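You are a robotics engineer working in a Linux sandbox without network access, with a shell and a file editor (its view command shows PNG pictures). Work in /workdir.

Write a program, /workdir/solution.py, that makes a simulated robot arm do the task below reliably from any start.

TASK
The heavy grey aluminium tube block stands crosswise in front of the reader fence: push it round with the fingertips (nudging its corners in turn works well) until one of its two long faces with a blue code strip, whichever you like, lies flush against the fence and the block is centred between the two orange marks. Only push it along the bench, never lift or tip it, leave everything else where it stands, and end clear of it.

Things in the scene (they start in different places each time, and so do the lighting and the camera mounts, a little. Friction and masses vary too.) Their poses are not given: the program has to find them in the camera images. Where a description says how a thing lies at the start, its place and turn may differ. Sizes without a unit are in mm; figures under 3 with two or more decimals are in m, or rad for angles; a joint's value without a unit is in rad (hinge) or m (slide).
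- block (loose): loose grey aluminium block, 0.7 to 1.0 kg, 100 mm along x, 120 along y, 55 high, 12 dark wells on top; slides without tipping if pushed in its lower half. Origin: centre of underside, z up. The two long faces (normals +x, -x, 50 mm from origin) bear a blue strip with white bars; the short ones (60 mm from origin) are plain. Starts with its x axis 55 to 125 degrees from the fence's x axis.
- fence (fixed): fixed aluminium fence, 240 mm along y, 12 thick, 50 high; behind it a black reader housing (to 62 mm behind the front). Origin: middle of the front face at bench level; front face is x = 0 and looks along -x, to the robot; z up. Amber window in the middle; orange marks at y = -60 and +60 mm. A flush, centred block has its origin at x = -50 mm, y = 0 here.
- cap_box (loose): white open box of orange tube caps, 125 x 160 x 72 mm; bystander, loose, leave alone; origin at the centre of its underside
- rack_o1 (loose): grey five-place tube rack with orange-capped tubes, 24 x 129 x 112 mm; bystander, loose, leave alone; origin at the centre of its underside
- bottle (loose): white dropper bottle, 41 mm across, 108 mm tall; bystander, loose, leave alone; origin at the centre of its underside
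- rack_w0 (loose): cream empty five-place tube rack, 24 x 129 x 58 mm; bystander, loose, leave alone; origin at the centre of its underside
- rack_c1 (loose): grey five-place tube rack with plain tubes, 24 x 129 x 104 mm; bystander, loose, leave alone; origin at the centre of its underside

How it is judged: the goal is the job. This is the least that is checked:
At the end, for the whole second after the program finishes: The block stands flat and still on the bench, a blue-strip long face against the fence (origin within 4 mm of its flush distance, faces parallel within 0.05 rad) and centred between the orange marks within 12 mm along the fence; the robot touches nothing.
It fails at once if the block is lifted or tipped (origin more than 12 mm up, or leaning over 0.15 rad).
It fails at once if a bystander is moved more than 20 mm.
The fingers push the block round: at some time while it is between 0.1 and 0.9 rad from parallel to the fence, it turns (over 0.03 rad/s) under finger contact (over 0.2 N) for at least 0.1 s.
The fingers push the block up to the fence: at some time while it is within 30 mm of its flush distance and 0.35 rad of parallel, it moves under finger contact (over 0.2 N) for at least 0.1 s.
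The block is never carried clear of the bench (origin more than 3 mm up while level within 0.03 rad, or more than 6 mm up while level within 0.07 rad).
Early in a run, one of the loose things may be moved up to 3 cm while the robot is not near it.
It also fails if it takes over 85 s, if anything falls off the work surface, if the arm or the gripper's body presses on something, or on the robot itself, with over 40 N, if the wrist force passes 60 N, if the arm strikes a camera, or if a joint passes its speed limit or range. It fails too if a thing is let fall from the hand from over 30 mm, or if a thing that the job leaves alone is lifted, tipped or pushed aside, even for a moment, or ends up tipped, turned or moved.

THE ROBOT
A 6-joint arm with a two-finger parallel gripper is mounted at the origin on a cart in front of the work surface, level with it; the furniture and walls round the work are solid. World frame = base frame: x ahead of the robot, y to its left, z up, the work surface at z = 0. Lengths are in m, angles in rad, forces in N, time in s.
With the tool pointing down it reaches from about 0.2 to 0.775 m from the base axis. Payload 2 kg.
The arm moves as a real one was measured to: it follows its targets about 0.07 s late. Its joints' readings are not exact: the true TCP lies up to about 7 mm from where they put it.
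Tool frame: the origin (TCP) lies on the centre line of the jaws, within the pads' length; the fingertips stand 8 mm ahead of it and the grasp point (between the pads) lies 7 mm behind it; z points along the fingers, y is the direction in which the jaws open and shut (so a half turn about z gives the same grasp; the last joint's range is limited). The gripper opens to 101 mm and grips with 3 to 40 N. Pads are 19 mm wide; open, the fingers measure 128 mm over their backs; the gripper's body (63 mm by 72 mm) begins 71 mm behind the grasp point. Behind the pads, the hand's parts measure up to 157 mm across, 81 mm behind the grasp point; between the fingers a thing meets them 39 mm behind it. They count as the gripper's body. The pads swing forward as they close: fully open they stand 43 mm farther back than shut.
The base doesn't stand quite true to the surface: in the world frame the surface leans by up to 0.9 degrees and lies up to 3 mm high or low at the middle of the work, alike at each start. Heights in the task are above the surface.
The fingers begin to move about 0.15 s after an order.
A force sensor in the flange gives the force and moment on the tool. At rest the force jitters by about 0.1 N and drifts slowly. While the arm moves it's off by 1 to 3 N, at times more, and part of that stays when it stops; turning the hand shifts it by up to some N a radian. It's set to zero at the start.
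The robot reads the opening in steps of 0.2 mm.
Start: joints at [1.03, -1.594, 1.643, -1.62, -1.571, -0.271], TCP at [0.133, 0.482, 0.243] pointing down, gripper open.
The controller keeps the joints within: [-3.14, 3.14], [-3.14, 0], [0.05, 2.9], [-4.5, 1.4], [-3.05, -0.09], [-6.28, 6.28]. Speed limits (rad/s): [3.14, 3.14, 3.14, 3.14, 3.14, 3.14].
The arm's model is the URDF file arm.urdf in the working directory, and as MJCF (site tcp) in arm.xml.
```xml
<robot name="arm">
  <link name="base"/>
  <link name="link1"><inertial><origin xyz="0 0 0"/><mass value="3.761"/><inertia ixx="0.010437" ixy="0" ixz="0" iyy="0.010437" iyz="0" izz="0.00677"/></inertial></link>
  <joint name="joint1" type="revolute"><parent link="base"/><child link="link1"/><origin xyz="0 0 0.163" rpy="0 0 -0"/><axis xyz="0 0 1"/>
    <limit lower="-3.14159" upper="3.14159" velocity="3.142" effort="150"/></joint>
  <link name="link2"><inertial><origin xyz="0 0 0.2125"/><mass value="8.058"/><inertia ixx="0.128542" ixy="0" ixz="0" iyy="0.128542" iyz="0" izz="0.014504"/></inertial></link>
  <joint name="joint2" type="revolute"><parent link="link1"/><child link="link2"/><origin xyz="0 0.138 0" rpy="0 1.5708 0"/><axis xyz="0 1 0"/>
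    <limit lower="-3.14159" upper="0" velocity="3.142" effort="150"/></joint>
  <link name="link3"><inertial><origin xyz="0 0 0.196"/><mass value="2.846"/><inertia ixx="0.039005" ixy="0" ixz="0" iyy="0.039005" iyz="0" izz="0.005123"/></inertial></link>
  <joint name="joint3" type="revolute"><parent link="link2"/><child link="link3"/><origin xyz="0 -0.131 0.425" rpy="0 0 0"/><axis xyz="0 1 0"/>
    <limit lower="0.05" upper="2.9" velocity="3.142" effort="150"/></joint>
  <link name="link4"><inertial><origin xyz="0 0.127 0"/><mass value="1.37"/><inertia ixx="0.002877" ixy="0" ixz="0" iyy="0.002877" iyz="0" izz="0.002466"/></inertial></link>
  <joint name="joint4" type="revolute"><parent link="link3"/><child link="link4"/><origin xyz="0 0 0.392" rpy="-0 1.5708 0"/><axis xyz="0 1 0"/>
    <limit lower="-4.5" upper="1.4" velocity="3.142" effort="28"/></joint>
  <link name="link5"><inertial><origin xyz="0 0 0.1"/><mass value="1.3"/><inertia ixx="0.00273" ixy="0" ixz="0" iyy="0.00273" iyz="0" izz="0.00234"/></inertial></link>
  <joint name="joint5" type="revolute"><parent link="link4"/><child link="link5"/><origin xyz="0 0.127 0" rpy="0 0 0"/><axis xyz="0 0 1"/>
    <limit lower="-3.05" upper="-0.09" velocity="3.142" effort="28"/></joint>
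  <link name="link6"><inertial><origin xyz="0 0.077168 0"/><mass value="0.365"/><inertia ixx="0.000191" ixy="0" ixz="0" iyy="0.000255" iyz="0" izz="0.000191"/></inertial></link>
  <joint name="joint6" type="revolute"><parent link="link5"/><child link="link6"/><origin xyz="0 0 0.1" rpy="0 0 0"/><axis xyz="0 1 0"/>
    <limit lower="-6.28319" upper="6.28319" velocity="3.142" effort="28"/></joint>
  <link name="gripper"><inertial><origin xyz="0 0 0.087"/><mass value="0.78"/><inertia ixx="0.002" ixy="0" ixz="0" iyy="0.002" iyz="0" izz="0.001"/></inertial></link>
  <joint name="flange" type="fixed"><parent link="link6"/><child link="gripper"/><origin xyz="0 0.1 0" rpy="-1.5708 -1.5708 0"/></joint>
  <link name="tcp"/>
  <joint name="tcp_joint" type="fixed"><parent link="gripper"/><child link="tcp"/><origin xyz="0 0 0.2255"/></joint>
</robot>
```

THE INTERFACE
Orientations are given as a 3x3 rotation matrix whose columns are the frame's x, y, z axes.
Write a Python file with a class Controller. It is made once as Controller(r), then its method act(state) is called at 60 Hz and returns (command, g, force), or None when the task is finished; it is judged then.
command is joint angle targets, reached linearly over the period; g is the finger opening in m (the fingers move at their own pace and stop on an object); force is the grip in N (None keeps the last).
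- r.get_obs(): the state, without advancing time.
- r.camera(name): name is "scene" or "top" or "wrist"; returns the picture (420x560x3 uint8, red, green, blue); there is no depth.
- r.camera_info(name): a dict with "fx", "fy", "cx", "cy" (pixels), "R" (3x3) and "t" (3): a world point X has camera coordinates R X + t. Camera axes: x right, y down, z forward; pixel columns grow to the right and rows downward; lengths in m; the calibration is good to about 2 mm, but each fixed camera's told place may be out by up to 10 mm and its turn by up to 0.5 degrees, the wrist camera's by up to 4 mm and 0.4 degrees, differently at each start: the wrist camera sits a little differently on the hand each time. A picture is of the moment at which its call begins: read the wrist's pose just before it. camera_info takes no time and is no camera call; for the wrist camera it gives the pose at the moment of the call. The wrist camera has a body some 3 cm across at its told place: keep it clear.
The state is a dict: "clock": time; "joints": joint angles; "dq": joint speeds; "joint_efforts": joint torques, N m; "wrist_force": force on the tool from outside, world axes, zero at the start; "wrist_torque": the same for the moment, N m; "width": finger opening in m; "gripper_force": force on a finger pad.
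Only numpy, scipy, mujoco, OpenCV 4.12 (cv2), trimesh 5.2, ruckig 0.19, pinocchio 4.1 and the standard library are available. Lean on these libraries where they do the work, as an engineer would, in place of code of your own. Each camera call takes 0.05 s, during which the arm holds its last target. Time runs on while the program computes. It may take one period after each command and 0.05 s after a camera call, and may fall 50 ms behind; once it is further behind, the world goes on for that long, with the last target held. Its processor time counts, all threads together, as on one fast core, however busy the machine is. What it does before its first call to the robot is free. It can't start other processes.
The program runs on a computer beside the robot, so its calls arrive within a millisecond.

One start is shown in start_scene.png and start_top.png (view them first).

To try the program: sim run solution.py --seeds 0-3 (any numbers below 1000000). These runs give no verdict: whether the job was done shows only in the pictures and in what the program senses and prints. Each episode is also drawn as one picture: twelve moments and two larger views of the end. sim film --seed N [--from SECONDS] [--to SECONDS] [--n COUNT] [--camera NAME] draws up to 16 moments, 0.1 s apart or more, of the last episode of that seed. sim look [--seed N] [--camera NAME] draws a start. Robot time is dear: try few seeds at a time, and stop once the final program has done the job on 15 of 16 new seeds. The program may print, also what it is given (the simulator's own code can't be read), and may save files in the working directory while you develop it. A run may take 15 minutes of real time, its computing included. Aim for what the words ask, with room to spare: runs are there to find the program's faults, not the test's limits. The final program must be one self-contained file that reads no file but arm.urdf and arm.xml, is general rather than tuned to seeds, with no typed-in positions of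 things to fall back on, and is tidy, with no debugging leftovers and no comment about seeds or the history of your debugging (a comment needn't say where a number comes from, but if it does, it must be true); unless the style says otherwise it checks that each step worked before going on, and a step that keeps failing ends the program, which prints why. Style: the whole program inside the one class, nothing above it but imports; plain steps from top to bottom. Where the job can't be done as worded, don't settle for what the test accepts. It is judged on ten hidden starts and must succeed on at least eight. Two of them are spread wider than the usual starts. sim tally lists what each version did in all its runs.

View /workdir/start_scene.png

View /workdir/start_top.png

```bash
cd /workdir; ls -la; cat arm.xml; sim --help; nproc
```

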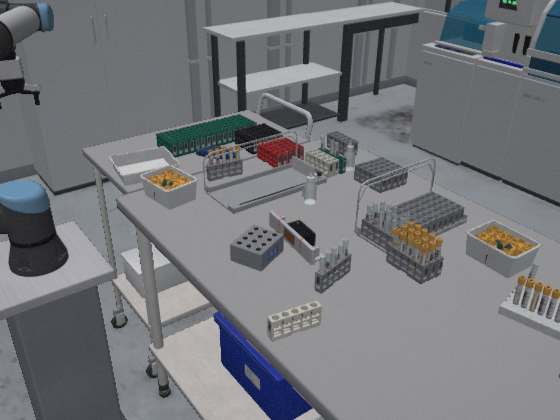

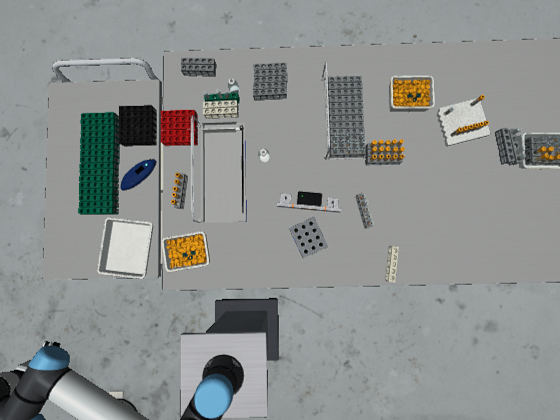

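```text
total 700
drwxr-xr-x  3 agent agent   4096 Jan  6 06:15 .
drwxr-xr-x 23 root  root    4096 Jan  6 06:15 ..
-rw-r--r--  1 agent agent   2854 Jan  1  1970 arm.urdf
-rw-r--r--  1 agent agent   1909 Jan  1  1970 arm.xml
drwxr-xr-x  2 agent agent   4096 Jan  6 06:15 pics
-rw-r--r--  1 agent agent 371631 Jan  1  1970 start_scene.png
-rw-r--r--  1 agent agent 323126 Jan  1  1970 start_top.png
<mujoco model="arm">
  <compiler angle="radian" eulerseq="XYZ"/>
  <worldbody>
    <body name="link1" pos="0 0 0.163" euler="0 0 -0">
      <joint name="joint1" axis="0 0 1" range="-3.14159 3.14159" armature="2.91"/>
      <inertial pos="0 0 0" mass="3.761" fullinertia="0.010437 0.010437 0.00677 0 0 0"/>
      <body name="link2" pos="0 0.138 0" euler="0 1.5708 0">
        <joint name="joint2" axis="0 1 0" range="-3.14159 0" armature="2.91"/>
        <inertial pos="0 0 0.2125" mass="8.058" fullinertia="0.128542 0.128542 0.014504 0 0 0"/>
        <body name="link3" pos="0 -0.131 0.425" euler="0 0 0">
          <joint name="joint3" axis="0 1 0" range="0.05 2.9" armature="2.58"/>
          <inertial pos="0 0 0.196" mass="2.846" fullinertia="0.039005 0.039005 0.005123 0 0 0"/>
          <body name="link4" pos="0 0 0.392" euler="-0 1.5708 0">
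            <joint name="joint4" axis="0 1 0" range="-4.5 1.4" armature="0.302"/>
            <inertial pos="0 0.127 0" mass="1.37" fullinertia="0.002877 0.002877 0.002466 0 0 0"/>
            <body name="link5" pos="0 0.127 0" euler="0 0 0">
              <joint name="joint5" axis="0 0 1" range="-3.05 -0.09" armature="0.297"/>
              <inertial pos="0 0 0.1" mass="1.3" fullinertia="0.00273 0.00273 0.00234 0 0 0"/>
              <body name="link6" pos="0 0 0.1" euler="0 0 0">
                <joint name="joint6" axis="0 1 0" range="-6.28319 6.28319" armature="0.292"/>
                <inertial pos="0 0.077168 0" mass="0.365" fullinertia="0.000191 0.000255 0.000191 0 0 0"/>
                <body name="gripper" pos="0 0.1 0" euler="-1.5708 -1.5708 0">
                  <inertial pos="0 0 0.087" mass="0.78" diaginertia="0.002 0.002 0.001"/>
                  <site name="tcp" pos="0 0 0.2255"/>
                </body>
              </body>
            </body>
          </body>
        </body>
      </body>
    </body>
  </worldbody>
</mujoco>usage: sim [-h] {run,look,film,tally} ...

positional arguments:
  {run,look,film,tally}

options:
  -h, --help            show this help message and exit
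4
```

```bash
cd /workdir; sim run --help; sim look --help; sim film --help; sim tally; ls pics; for s in 0 1 2 3 4 5; do sim look --seed $s --camera top; done; sim look --seed 0 --camera wrist
```

```text
usage: sim run [-h] [--seeds SEEDS] [--film] program

positional arguments:
  program

options:
  -h, --help     show this help message and exit
  --seeds SEEDS
  --film
usage: sim look [-h] [--seed SEED] [--camera CAMERA]

options:
  -h, --help       show this help message and exit
  --seed SEED
  --camera CAMERA
usage: sim film [-h] [--seed SEED] [--from START] [--to STOP] [--n N]
                [--camera CAMERA]

options:
  -h, --help       show this help message and exit
  --seed SEED
  --from START
  --to STOP
  --n N
  --camera CAMERA
no runs yet
picture: /workdir/pics/look_1.png
picture: /workdir/pics/look_2.png
picture: /workdir/pics/look_3.png
picture: /workdir/pics/look_4.png
picture: /workdir/pics/look_5.png
picture: /workdir/pics/look_6.png
picture: /workdir/pics/look_7.png
```

```bash
cd /workdir; python3 -c "
import cv2,numpy as np
ims=[cv2.imread(f'pics/look_{i}.png') for i in range(1,7)]
print(ims[0].shape)
cv2.imwrite('m.png',np.vstack([np.hstack(ims[:3]),np.hstack(ims[3:])]))"
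```

View /workdir/m.png

View /workdir/pics/look_7.png

```text
(420, 560, 3)
```

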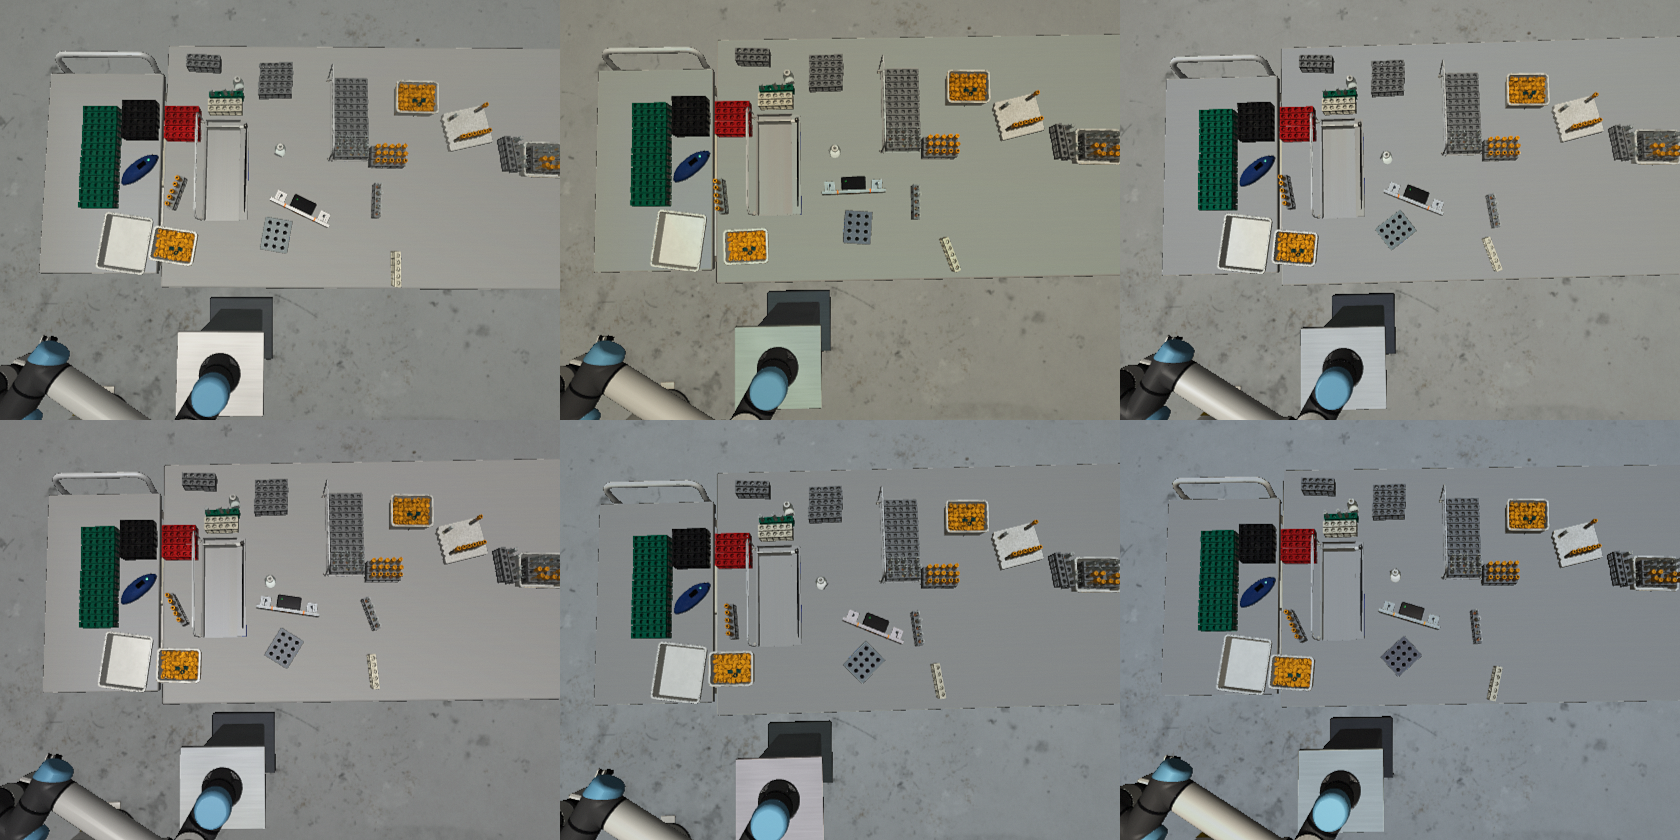

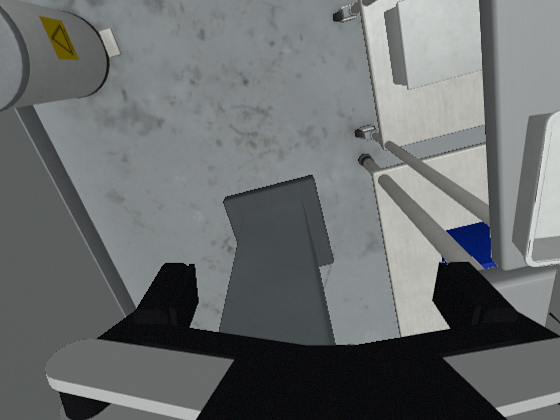

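```bash
cd /workdir; mkdir -p dev; cat > dev/p0.py <<'E'
import numpy as np, pickle, time, os
class Controller:
    def __init__(s,r):
        s.r=r
        o=r.get_obs()
        d={'obs':o}
        for n in('top','scene','wrist'):
            d[n]=(r.camera_info(n),r.camera(n)); print(n,d[n][0])
        print(o, os.getcwd())
        pickle.dump(d,open('dev/p0_%d.pkl'%(time.time()*1000),'wb'))
    def act(s,st): return None
E
sim run dev/p0.py --seeds 0; ls dev
```

```text
seed 0: ran (1.45 s)
  peaks (forces smoothed over 0.04 s; joint_speed as a share of its limit): {'wrist_N': 0.03, 'joint_speed': 0.0}
  printed:
    top {'fx': 404.905785743788, 'fy': 404.905785743788, 'cx': 280.3304772507641, 'cy': 206.20427529616902, 'R': array([[-1.67403242e-04, -9.99999882e-01, -4.55079274e-04],
           [-9.96918349e-01,  2.02586508e-04, -7.84459377e-02],
           [ 7.84460206e-02,  4.40544774e-04, -9.96918265e-01]]), 't': array([-0.21831347,  0.62011863,  1.49374874])}
    scene {'fx': 570.2689462347582, 'fy': 570.2689462347582, 'cx': 276.35767294048463, 'cy': 215.7359360419307, 'R': array([[ 0.81429265, -0.57904013, -0.04049712],
           [-0.32332589, -0.39453144, -0.86011936],
           [ 0.48206623,  0.71348264, -0.50848272]]), 't': array([-0.62535694,  0.12875959,  1.58835462])}
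    wrist {'fx': 355.8240272152681, 'fy': 355.8240272152681, 'cx': 282.3639096447412, 'cy': 208.18807525823945, 'R': array([[ 9.63975283e-01, -2.65991379e-01, -4.90095440e-04],
           [-2.47468467e-01, -8.97519184e-01,  3.64991333e-01],
           [-9.75244182e-02, -3.51721340e-01, -9.31010788e-01]]), 't': array([0.01248965, 0.39307426, 0.59139355])}
    {'clock': 0.0, 'joints': array([ 1.029696, -1.5939  ,  1.643412, -1.6203  , -1.5708  , -0.271308]), 'dq': array([ 0.00205299, -0.00061004, -0.00348652, -0.00223185, -0.00257754,
           -0.00060336]), 'joint_efforts': array([-2.44170042e-01, -2.14471522e+01, -2.24931782e+01, -2.42189016e+00,
           -3.20587967e-02,  1.27655868e-02]), 'wrist_force': array([0., 0., 0.]), 'wrist_torque': array([-2.96223688e-05, -4.16796192e-04,  2.52124351e-04]), 'gripper_force': 0.0, 'width': 0.100914} /workdir
1 run
p0.py
p0_1799216178830.pkl
```

```bash
cd /workdir; cat > dev/a.py <<'E'
import numpy as np, pickle, glob, mujoco, cv2
np.set_printoptions(precision=4,suppress=True)
d=pickle.load(open(glob.glob('dev/p0_*.pkl')[0],'rb'))
m=mujoco.MjModel.from_xml_path('arm.xml');D=mujoco.MjData(m)
D.qpos[:]=d['obs']['joints'];mujoco.mj_kinematics(m,D)
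p=D.site_xpos[0];R=D.site_xmat[0].reshape(3,3)
print(p,R)
for n in('top','scene','wrist'):
    c=d[n][0];print(n,-c['R'].T@c['t'])
c=d['wrist'][0];C=-c['R'].T@c['t']
print(R.T@(C-p),R.T@c['R'].T)
c=d['top'][0]
def bp(u,v,z):
    C=-c['R'].T@c['t'];r=c['R'].T@np.array([(u-c['cx'])/c['fx'],(v-c['cy'])/c['fy'],1]);return C+r*(z-C[2])/r[2]
print(bp(276,235,.055),bp(302,205,.05),bp(280,288,0),bp(246,200,0),bp(376,200,0.05))
cv2.imwrite('m.png',cv2.resize(d['top'][1][140:300,200:410,::-1],None,fx=6,fy=6,interpolation=cv2.INTER_CUBIC))
cv2.imwrite('m2.png',cv2.resize(d['scene'][1][140:340,150:420,::-1],None,fx=5,fy=5,interpolation=cv2.INTER_CUBIC))
E
python3 dev/a.py
```

View /workdir/m.png

View /workdir/m2.png

```text
[0.1333 0.4819 0.243 ] [[ 0.2665  0.9638 -0.    ]
 [ 0.9638 -0.2665 -0.    ]
 [-0.      0.     -1.    ]]
top [ 0.501  -0.2191  1.5377]
scene [-0.2148 -1.4446  0.8931]
wrist [0.1429 0.5641 0.4071]
[ 0.0818 -0.0126 -0.1641] [[ 0.0006 -0.931  -0.365 ]
 [ 1.      0.0007 -0.0003]
 [ 0.0005 -0.365   0.931 ]]
[ 0.5122 -0.2026  0.055 ] [ 0.6225 -0.2983  0.05  ] [ 0.3143 -0.2171  0.    ] [ 0.6458 -0.0875  0.    ] [ 0.6409 -0.5714  0.05  ]
```

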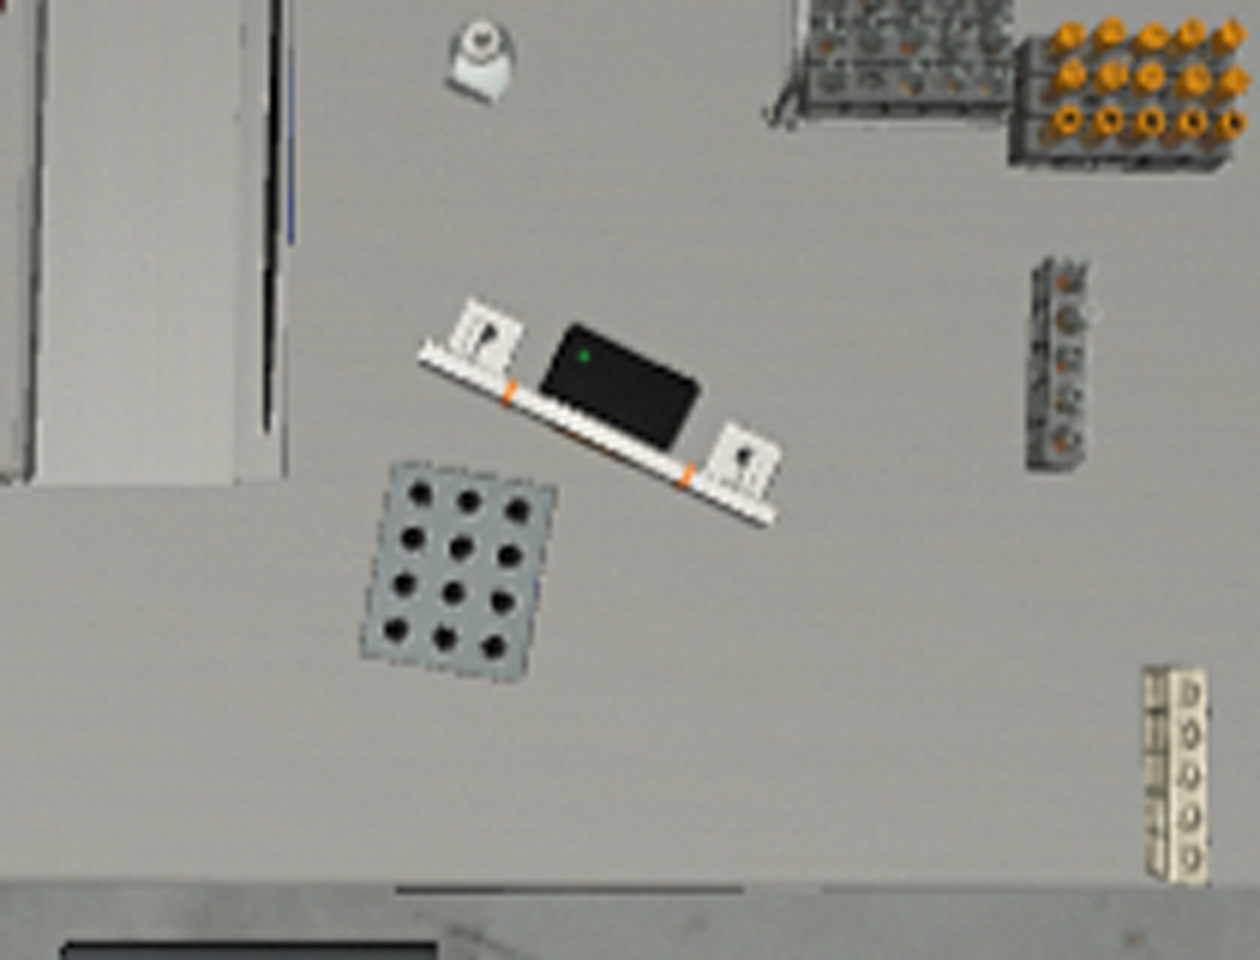

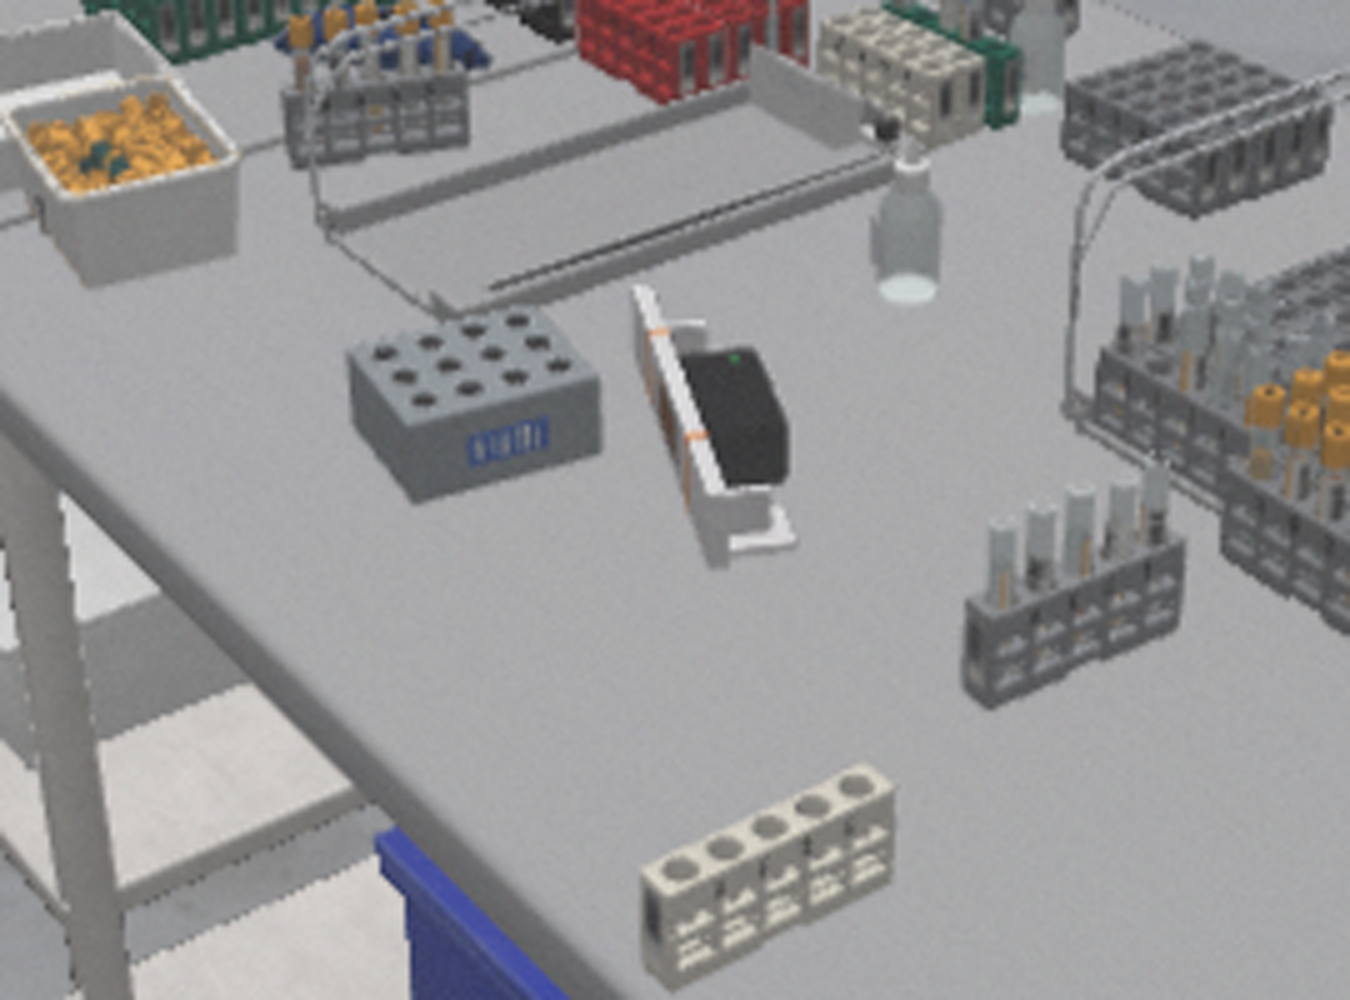

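```bash
cd /workdir; mkdir -p dev/tops; for s in $(seq 0 47); do f=$(sim look --seed $s --camera top | sed 's/picture: //'); mv $f dev/tops/$s.png; done; python3 -c "
import cv2,numpy as np
ims=[cv2.imread(f'dev/tops/{i}.png')[130:310,190:430] for i in range(48)]
cv2.imwrite('m.png',np.vstack([np.hstack(ims[i:i+8]) for i in range(0,48,8)]))"; sim tally
```

View /workdir/m.png

```text
version 1, dev/p0.py: 1 runs, on seeds 0; peak wrist force 0 N, highest fall 0 mm, largest shift of a thing to be left alone 0 mm
The program as it stands hasn't run.
```

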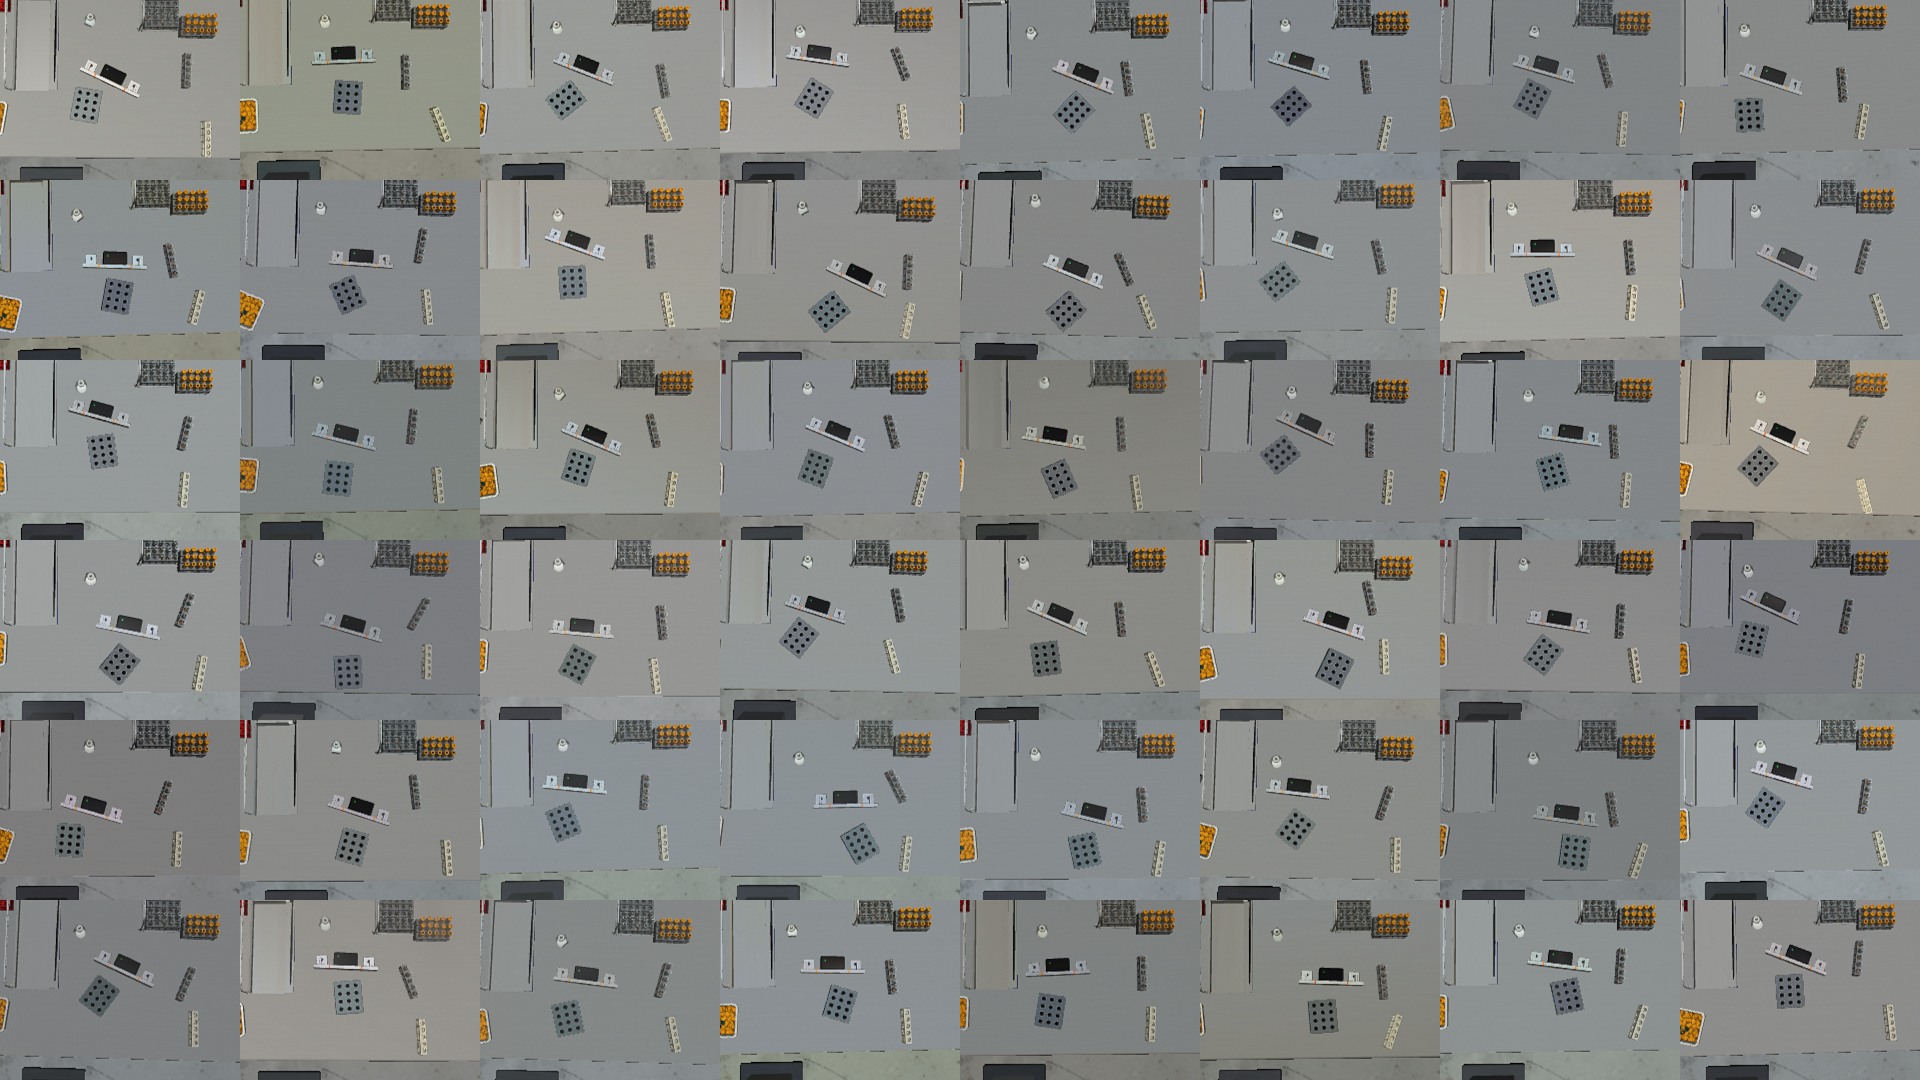

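```bash
cd /workdir; cat > dev/p1.py <<'E'
import numpy as np, pickle, time, mujoco
from scipy.spatial.transform import Rotation as Ro
class Controller:
    def __init__(s,r):
        s.r=r; s.m=mujoco.MjModel.from_xml_path('arm.xml'); s.d=mujoco.MjData(s.m)
        s.st=r.get_obs(); s.q=s.st['joints'].copy(); s.g=0.101; s.log=[]; s.pics=[]
        p,R=s.fk(s.q); s.x=np.r_[p,np.arctan2(R[1,0],R[0,0])]
        s.gen=s.run()
    def fk(s,q):
        s.d.qpos[:]=q; mujoco.mj_kinematics(s.m,s.d); mujoco.mj_comPos(s.m,s.d)
        return s.d.site_xpos[0].copy(), s.d.site_xmat[0].reshape(3,3).copy()
    def ik(s,x):
        R=Ro.from_euler('z',x[3]).as_matrix()@np.diag([1,-1,-1]); q=s.q.copy(); J=np.zeros((6,6))
        for _ in range(3):
            p,Rc=s.fk(q); mujoco.mj_jacSite(s.m,s.d,J[:3],J[3:],0)
            q+=np.linalg.solve(J,np.r_[x[:3]-p,Ro.from_matrix(R@Rc.T).as_rotvec()])
        return q
    def move(s,x,T,stop=None):
        a=s.x.copy(); x=np.array(x,float); n=int(T*60); f0=s.st['wrist_force'].copy()
        for i in range(1,n+1):
            u=i/n; u=u*u*(3-2*u); s.x=a+(x-a)*u; s.q=s.ik(s.x); yield
            if stop and np.linalg.norm(s.st['wrist_force']-f0)>stop:
                print('stop',s.fk(s.st['joints'])[0],s.x,s.st['wrist_force']-f0,s.st['width']); return
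    def wait(s,T):
        for i in range(int(T*60)): yield
    def snap(s,tag,cams=('wrist',)):
        for c in cams: s.pics.append((tag,c,s.r.get_obs(),s.r.camera_info(c),s.r.camera(c)))
    def run(s):
        s.snap('start',('top','wrist'))
        yield from s.move([.50,-.23,.2,-.43],3); yield from s.wait(.4); s.snap('open',('wrist','top','scene'))
        s.g=0.06; yield from s.wait(1); s.snap('60',('wrist','scene'))
        s.g=0.0; yield from s.wait(1.2); s.snap('shut',('wrist','scene'))
        yield from s.move([.49,-.22,.12,-.43],1); yield from s.wait(.3); s.snap('low')
        yield from s.move([.56,-.26,.12,-.43],1); yield from s.wait(.3); s.snap('low2')
        yield from s.move([.53,-.24,.14,-.43-1.57],1.5); yield from s.wait(.3); s.snap('side',('wrist','scene'))
        yield from s.move([.42,-.36,.12,-.43],1.5)
        yield from s.move([.42,-.36,.03,-.43],1); yield from s.wait(.3)
        yield from s.move([.42,-.36,-.01,-.43],3,4); yield from s.wait(.2); s.snap('touch',('wrist','scene'))
        yield from s.move([.42,-.36,.02,-.43],.5); s.g=.06; yield from s.wait(1.2)
        yield from s.move([.42,-.36,-.03,-.43],3.5,4); yield from s.wait(.2); s.snap('touch60',('wrist','scene'))
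        yield from s.move([.42,-.36,.1,-.43],1); s.g=0
        # test nudge on the near short face
        yaw=-.135; c=np.array([.5122,-.2026]); ex=np.array([np.cos(yaw),np.sin(yaw)]); ey=np.array([-ex[1],ex[0]])
        p=c-.095*ex+.033*ey
        yield from s.move([*p,.1,yaw],1.2); yield from s.wait(.3); s.snap('pre')
        yield from s.move([*p,.022,yaw],1,8); yield from s.wait(.3); s.snap('down',('wrist','scene'))
        for i in range(6):
            p=p+.012*ex+ (.003*ey if i>1 else 0)
            yield from s.move([*p,.022,yaw],.5,20); yield from s.wait(.15); s.snap('push%d'%i)
        s.snap('end',('scene',))
        yield from s.move([*(p-.01*ex),.022,yaw],.4)
        yield from s.move([*(p-.01*ex),.12,yaw],1)
        pickle.dump((s.pics,s.log),open('dev/p1.pkl','wb'))
    def act(s,st):
        s.st=st; s.log.append((st,s.x.copy()))
        try: next(s.gen)
        except StopIteration: return None
        return s.q,s.g,20
E
sim run dev/p1.py --seeds 0; python3 -c "
import pickle,cv2,numpy as np
P,L=pickle.load(open('dev/p1.pkl','rb'))
w=[p for p in P if p[1]=='wrist'];print([(p[0],p[2]['width']) for p in w])
ims=[p[4][...,::-1] for p in w][1:]
ims=ims[:12]
cv2.imwrite('m.png',np.vstack([np.hstack(ims[i:i+3]) for i in range(0,12,3)]))
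w=[p for p in P if p[1]=='scene'];ims=[cv2.resize(p[4][90:320,170:350,::-1],None,fx=2.6,fy=2.6,interpolation=cv2.INTER_CUBIC) for p in w]
cv2.imwrite('m2.png',np.vstack([np.hstack(ims[i:i+4]) for i in range(0,8,4)]))
"
```

View /workdir/m.png

View /workdir/m2.png

```text
seed 0: ran (29.47 s)
  peaks (forces smoothed over 0.04 s; joint_speed as a share of its limit): {'wrist_N': 32.26, 'joint_speed': 0.59}
  printed:
    stop [ 0.41999646 -0.36001626  0.01388636] [ 0.42       -0.36        0.01265964 -0.43      ] [-3.66366433  3.93767951 24.55586741] 0.0
    stop [ 0.42000412 -0.36006752  0.00271005] [ 0.42      -0.36       0.0013656 -0.43     ] [-5.30577333  6.81110933 19.45275812] 0.060016
seed 0 drawn, picture: /workdir/pics/film_2_0.png
1 run
[('start', 0.100914), ('open', 0.100914), ('60', 0.060016), ('shut', -0.0), ('low', -0.0), ('low2', -0.0), ('side', -0.0), ('touch', 0.0), ('touch60', 0.060258), ('pre', -0.0), ('down', -0.0), ('push0', -0.0), ('push1', -0.0), ('push2', -0.0), ('push3', -0.0), ('push4', -0.0), ('push5', -0.0)]
```

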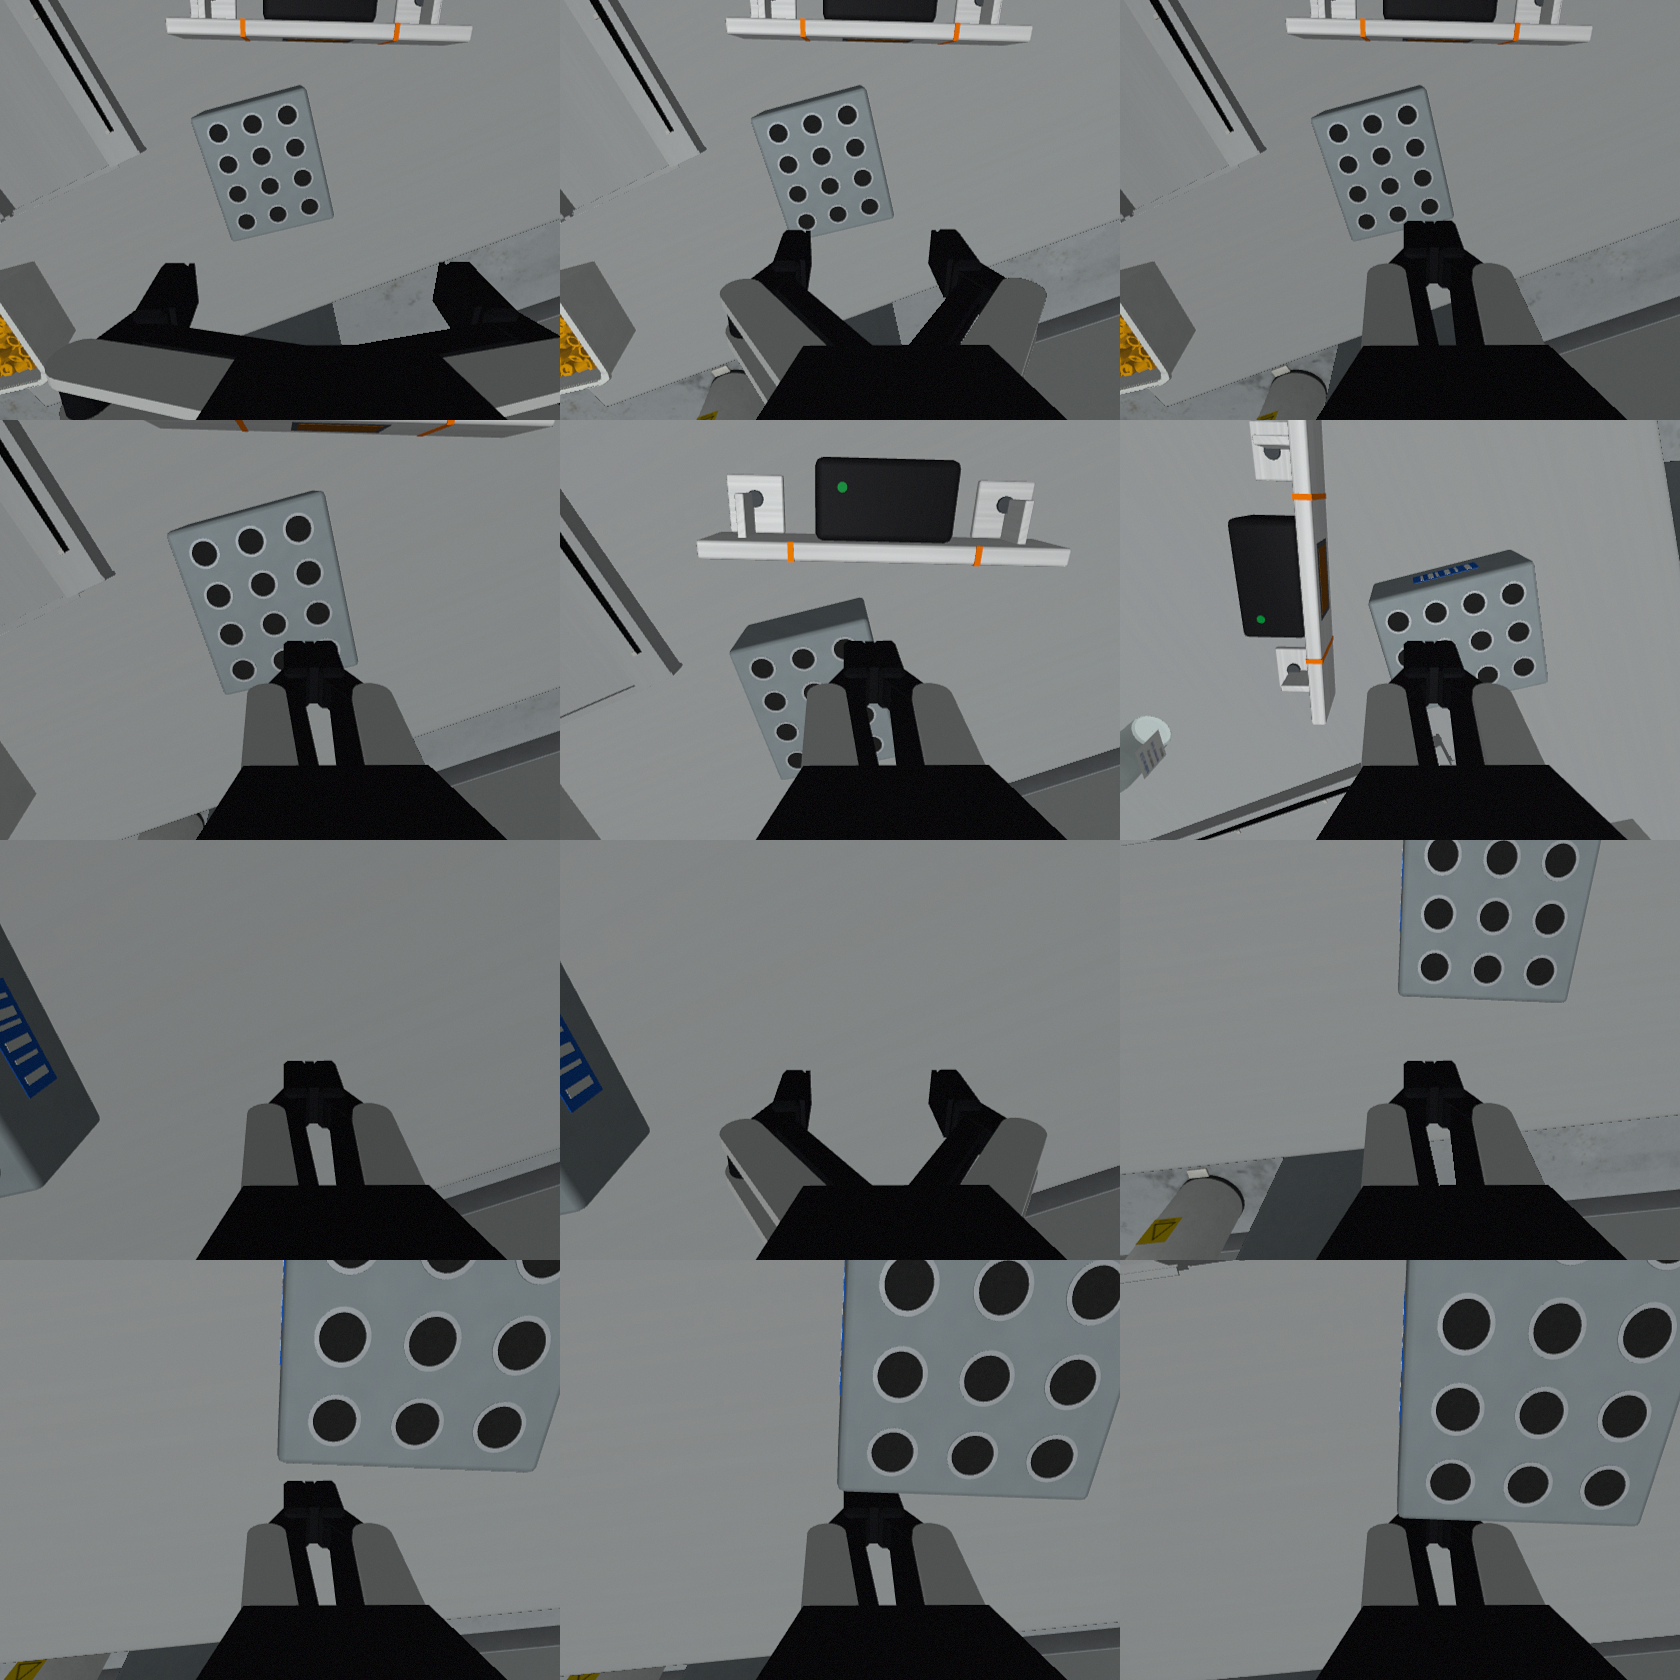

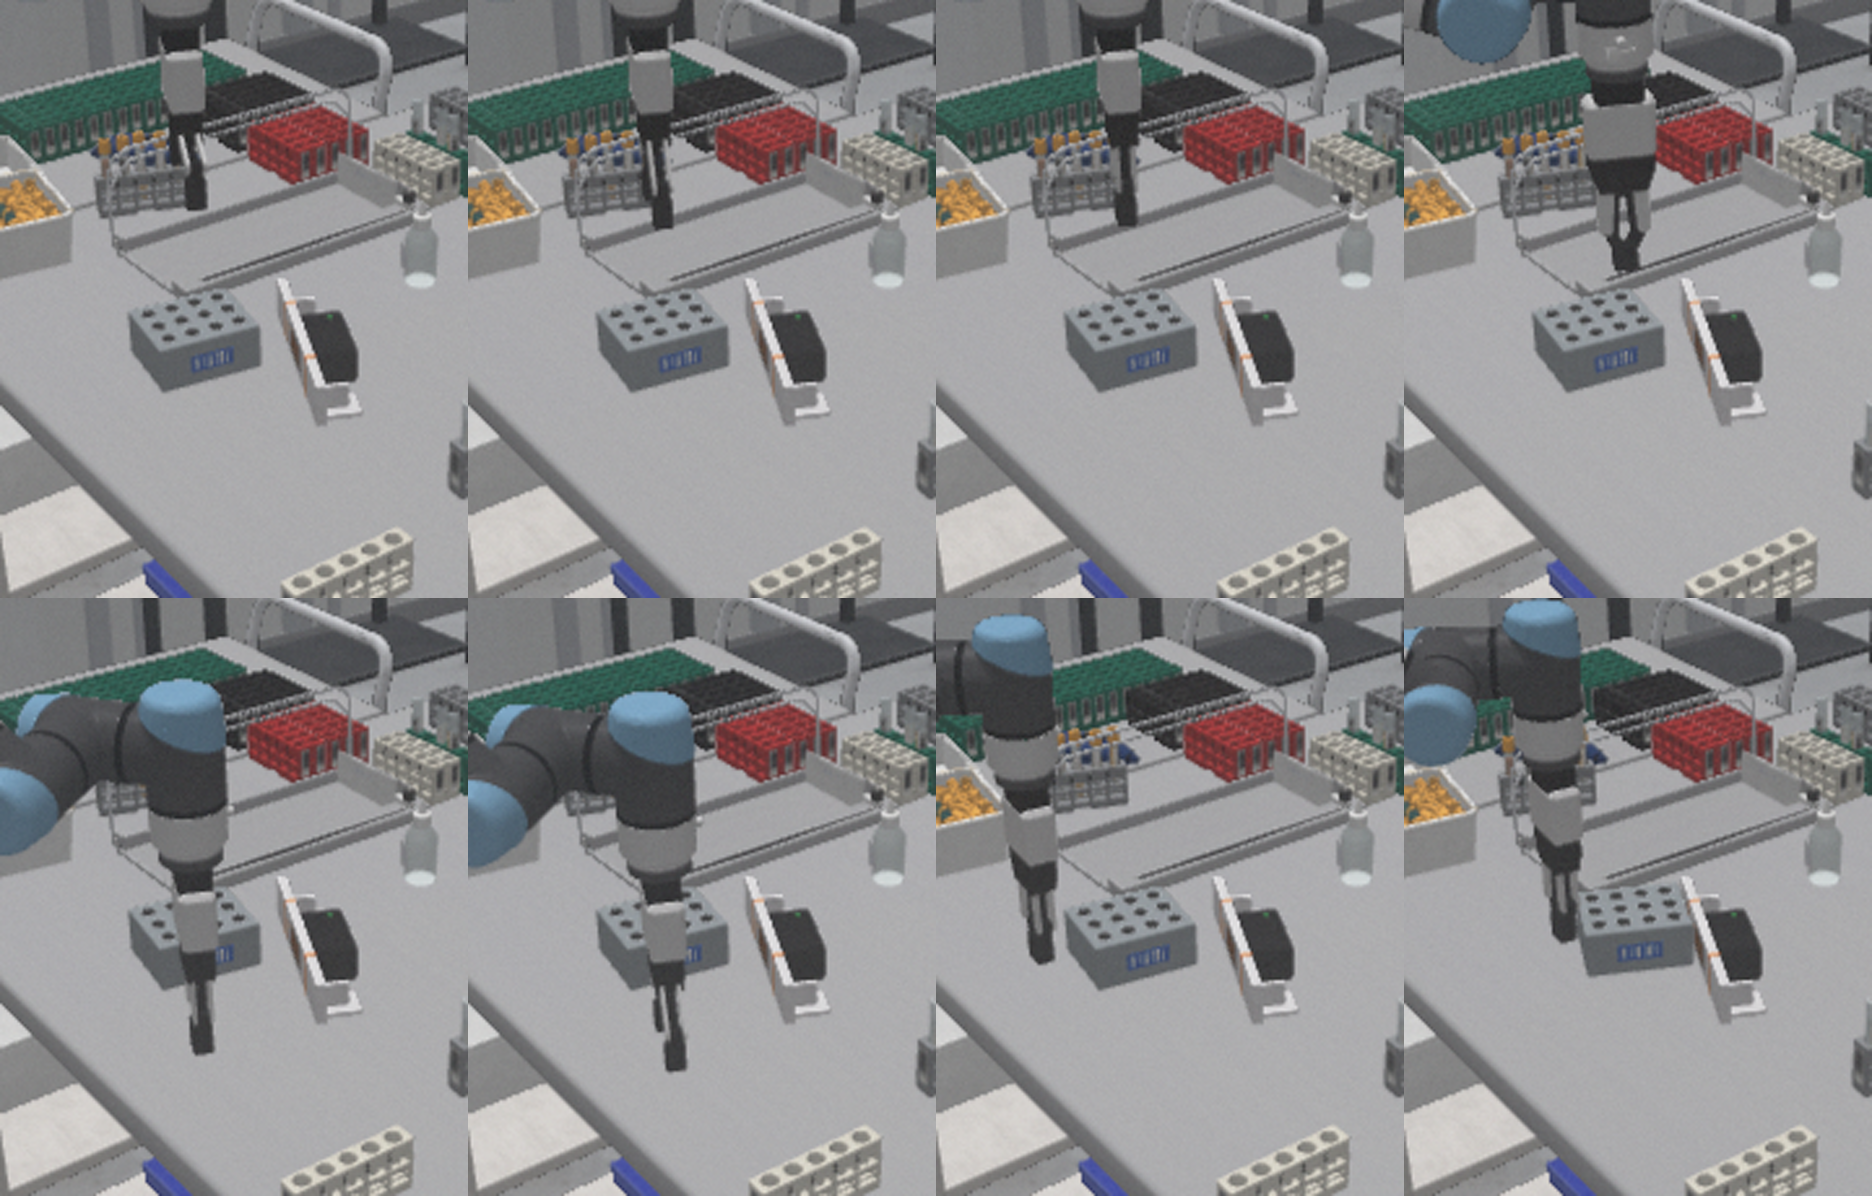

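```bash
cd /workdir; cat > dev/b.py <<'E'
import pickle,cv2,numpy as np,mujoco
np.set_printoptions(precision=4,suppress=True,linewidth=160)
P,L=pickle.load(open('dev/p1.pkl','rb'))
m=mujoco.MjModel.from_xml_path('arm.xml');D=mujoco.MjData(m)
def fk(q):
    D.qpos[:]=q;mujoco.mj_kinematics(m,D);return D.site_xpos[0].copy(),D.site_xmat[0].reshape(3,3).copy()
def bp(c,uv,z):
    uv=np.atleast_2d(uv);C=-c['R'].T@c['t'];r=np.c_[(uv[:,0]-c['cx'])/c['fx'],(uv[:,1]-c['cy'])/c['fy'],np.ones(len(uv))]@c['R'];return (C+r*((z-C[2])/r[:,2])[:,None])[:,:2]
for tag,cam,o,c,im in P:
    if cam!='wrist':continue
    g=cv2.cvtColor(im,cv2.COLOR_RGB2GRAY)
    cs,_=cv2.findContours((g<65).astype(np.uint8),cv2.RETR_LIST,cv2.CHAIN_APPROX_NONE)
    W=[]
    for k in cs:
        if len(k)<20:continue
        w=bp(c,k[:,0].astype(float),.055).astype(np.float32)*1000
        (x,y),(a,b),_=cv2.fitEllipse(w)
        if 12<a<22 and b<1.12*a:W.append((x,y,a))
    W=np.array(W);p,R=fk(o['joints'])
    C=-c['R'].T@c['t']
    if len(W)<3:continue
    d=W[:,None,:2]-W[None,:,:2];n=np.linalg.norm(d,axis=2);s=(n>20)&(n<34);v=d[s];a=np.arctan2(v[:,1],v[:,0]);yaw=np.angle(np.exp(4j*a).sum())/4
    al=np.abs(np.cos(a-yaw))>.7
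    loc=(W[:,:2]@np.array([[np.cos(yaw),-np.sin(yaw)],[np.sin(yaw),np.cos(yaw)]]))
    px,py=n[s][al].mean(),n[s][~al].mean()
    i=np.round((loc-[loc[:,0].min(),loc[:,1].max()])/[px,py]);cen=(loc-(i+[-1.5,1])*[px,py]).mean(0)
    cen=np.array([[np.cos(yaw),-np.sin(yaw)],[np.sin(yaw),np.cos(yaw)]])@cen
    print(tag,len(W),'dia %.2f yaw %.4f pitch %.2f %.2f'%(W[:,2].mean(),yaw,px,py),cen,p*1000,o['wrist_force'],R.T@(C-p))
    hs=cv2.cvtColor(im,cv2.COLOR_RGB2HSV)
    if tag in('low2','open','side'):
        mk=((hs[...,0]>5)&(hs[...,0]<22)&(hs[...,1]>150)&(hs[...,2]>170)).astype(np.uint8)
        n,l,st,ce=cv2.connectedComponentsWithStats(mk);q=bp(c,ce[1:],.05);print(q,st[1:,4],np.linalg.norm(q[0]-q[1]))
t=np.array([l[0]['clock'] for l in L]);F=np.array([l[0]['wrist_force'] for l in L]);X=np.array([fk(l[0]['joints'])[0] for l in L]);W=np.array([l[0]['width'] for l in L])
import matplotlib;matplotlib.use('Agg');import matplotlib.pyplot as pl
f,a=pl.subplots(3,1,figsize=(18,11));a[0].plot(t,F);a[0].set_ylim(-10,10);a[0].grid();a[1].plot(t,X);a[2].plot(t,W);pl.savefig('m.png')
E
python3 dev/b.py
```

```text
open 12 dia 14.23 yaw -0.1771 pitch 28.58 30.60 [ 508.4471 -203.1075] [ 500.0002 -229.9989  200.    ] [ 3.4662 -6.1546 -0.3943] [ 0.0818 -0.0126 -0.1641]
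[[ 0.621  -0.2364]
 [ 0.5671 -0.3463]
 [ 0.4677  0.1356]
 [ 0.4614  0.1328]
 [ 0.4421  0.1391]
 [ 0.4526  0.1333]
 [ 0.4458  0.1319]
 [ 0.4482  0.1532]
 [ 0.4306  0.1542]
 [ 0.4167  0.1497]
 [ 0.4248  0.1373]
 [ 0.4321  0.1691]
 [ 0.4188  0.1722]] [ 86  88  79   1  55   1   1  15  16 131   4   4  97] 0.12234969681180506
60 12 dia 14.19 yaw -0.1769 pitch 28.59 30.60 [ 508.463 -203.109] [ 500.0032 -230.0013  200.0012] [ 3.5362 -6.1134 -0.5292] [ 0.0818 -0.0126 -0.1641]
shut 12 dia 14.24 yaw -0.1771 pitch 28.58 30.60 [ 508.4378 -203.1023] [ 500.0032 -230.0013  200.0012] [ 3.4723 -6.4161 -0.5549] [ 0.0818 -0.0126 -0.1641]
low 10 dia 14.72 yaw -0.1776 pitch 28.79 30.86 [ 507.5993 -203.7489] [ 490.0023 -220.0008  119.9991] [ 3.4805 -5.4469  0.2309] [ 0.0818 -0.0126 -0.1641]
low2 4 dia 14.53 yaw -0.1770 pitch 28.77 30.85 [ 534.3512 -207.1725] [ 559.9997 -259.9951  119.9879] [ 3.215  -5.9665 -0.2325] [ 0.0818 -0.0126 -0.1641]
[[ 0.6192 -0.2358]
 [ 0.5656 -0.3462]] [120 119] 0.12270526373122045
side 7 dia 14.22 yaw -0.1770 pitch 28.66 30.70 [ 512.0676 -199.5375] [ 529.9998 -239.9958  139.9954] [-2.2638 -9.3067 -0.2382] [ 0.0818 -0.0126 -0.1641]
[[ 0.571  -0.3434]
 [ 0.6252 -0.2327]] [118  69] 0.12317403520702815
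pre 9 dia 14.99 yaw -0.1775 pitch 28.78 30.83 [ 508.853  -207.5277] [ 422.5073 -157.1027  100.0005] [ 3.2912 -5.1234  0.0345] [ 0.0818 -0.0126 -0.1641]
down 6 dia 15.66 yaw -0.1777 pitch 29.30 31.32 [ 508.5731 -209.1363] [ 422.5031 -157.1174   21.9971] [ 3.6945 -4.6142 -0.0295] [ 0.0818 -0.0126 -0.1641]
push0 9 dia 15.56 yaw -0.1770 pitch 29.24 31.26 [ 507.987  -208.8769] [ 434.4016 -158.7231   21.988 ] [ 3.4256 -5.5108  0.0458] [ 0.0818 -0.0126 -0.1641]
push1 9 dia 15.63 yaw -0.1774 pitch 29.29 31.28 [ 507.5225 -208.684 ] [ 446.2804 -160.3398   21.9822] [ 2.8544 -4.8153 -0.2867] [ 0.0818 -0.0126 -0.1641]
push2 9 dia 15.62 yaw -0.2342 pitch 29.26 31.25 [ 518.0521 -210.6171] [ 458.3964 -158.9454   21.9019] [ 1.1006 -4.5913  0.3721] [ 0.0818 -0.0126 -0.1641]
push3 8 dia 15.60 yaw -0.2979 pitch 29.28 31.25 [ 528.6053 -212.9046] [ 470.6868 -157.5715   21.8877] [ 1.6606 -4.4732 -0.7215] [ 0.0818 -0.0126 -0.1641]
push4 8 dia 15.58 yaw -0.3682 pitch 29.25 31.22 [ 538.6813 -215.4101] [ 482.9982 -156.2278   21.9097] [ 1.1053 -4.3796  0.8691] [ 0.0818 -0.0126 -0.1641]
push5 8 dia 15.59 yaw -0.4452 pitch 29.25 31.19 [ 548.2022 -218.1425] [ 495.3095 -154.8733   21.9256] [ 1.3035 -4.6657  0.4128] [ 0.0818 -0.0126 -0.1641]
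Traceback (most recent call last):
  File "/workdir/dev/b.py", line 34, in <module>
    import matplotlib;matplotlib.use('Agg');import matplotlib.pyplot as pl
    ^^^^^^^^^^^^^^^^^
ModuleNotFoundError: No module named 'matplotlib'
```

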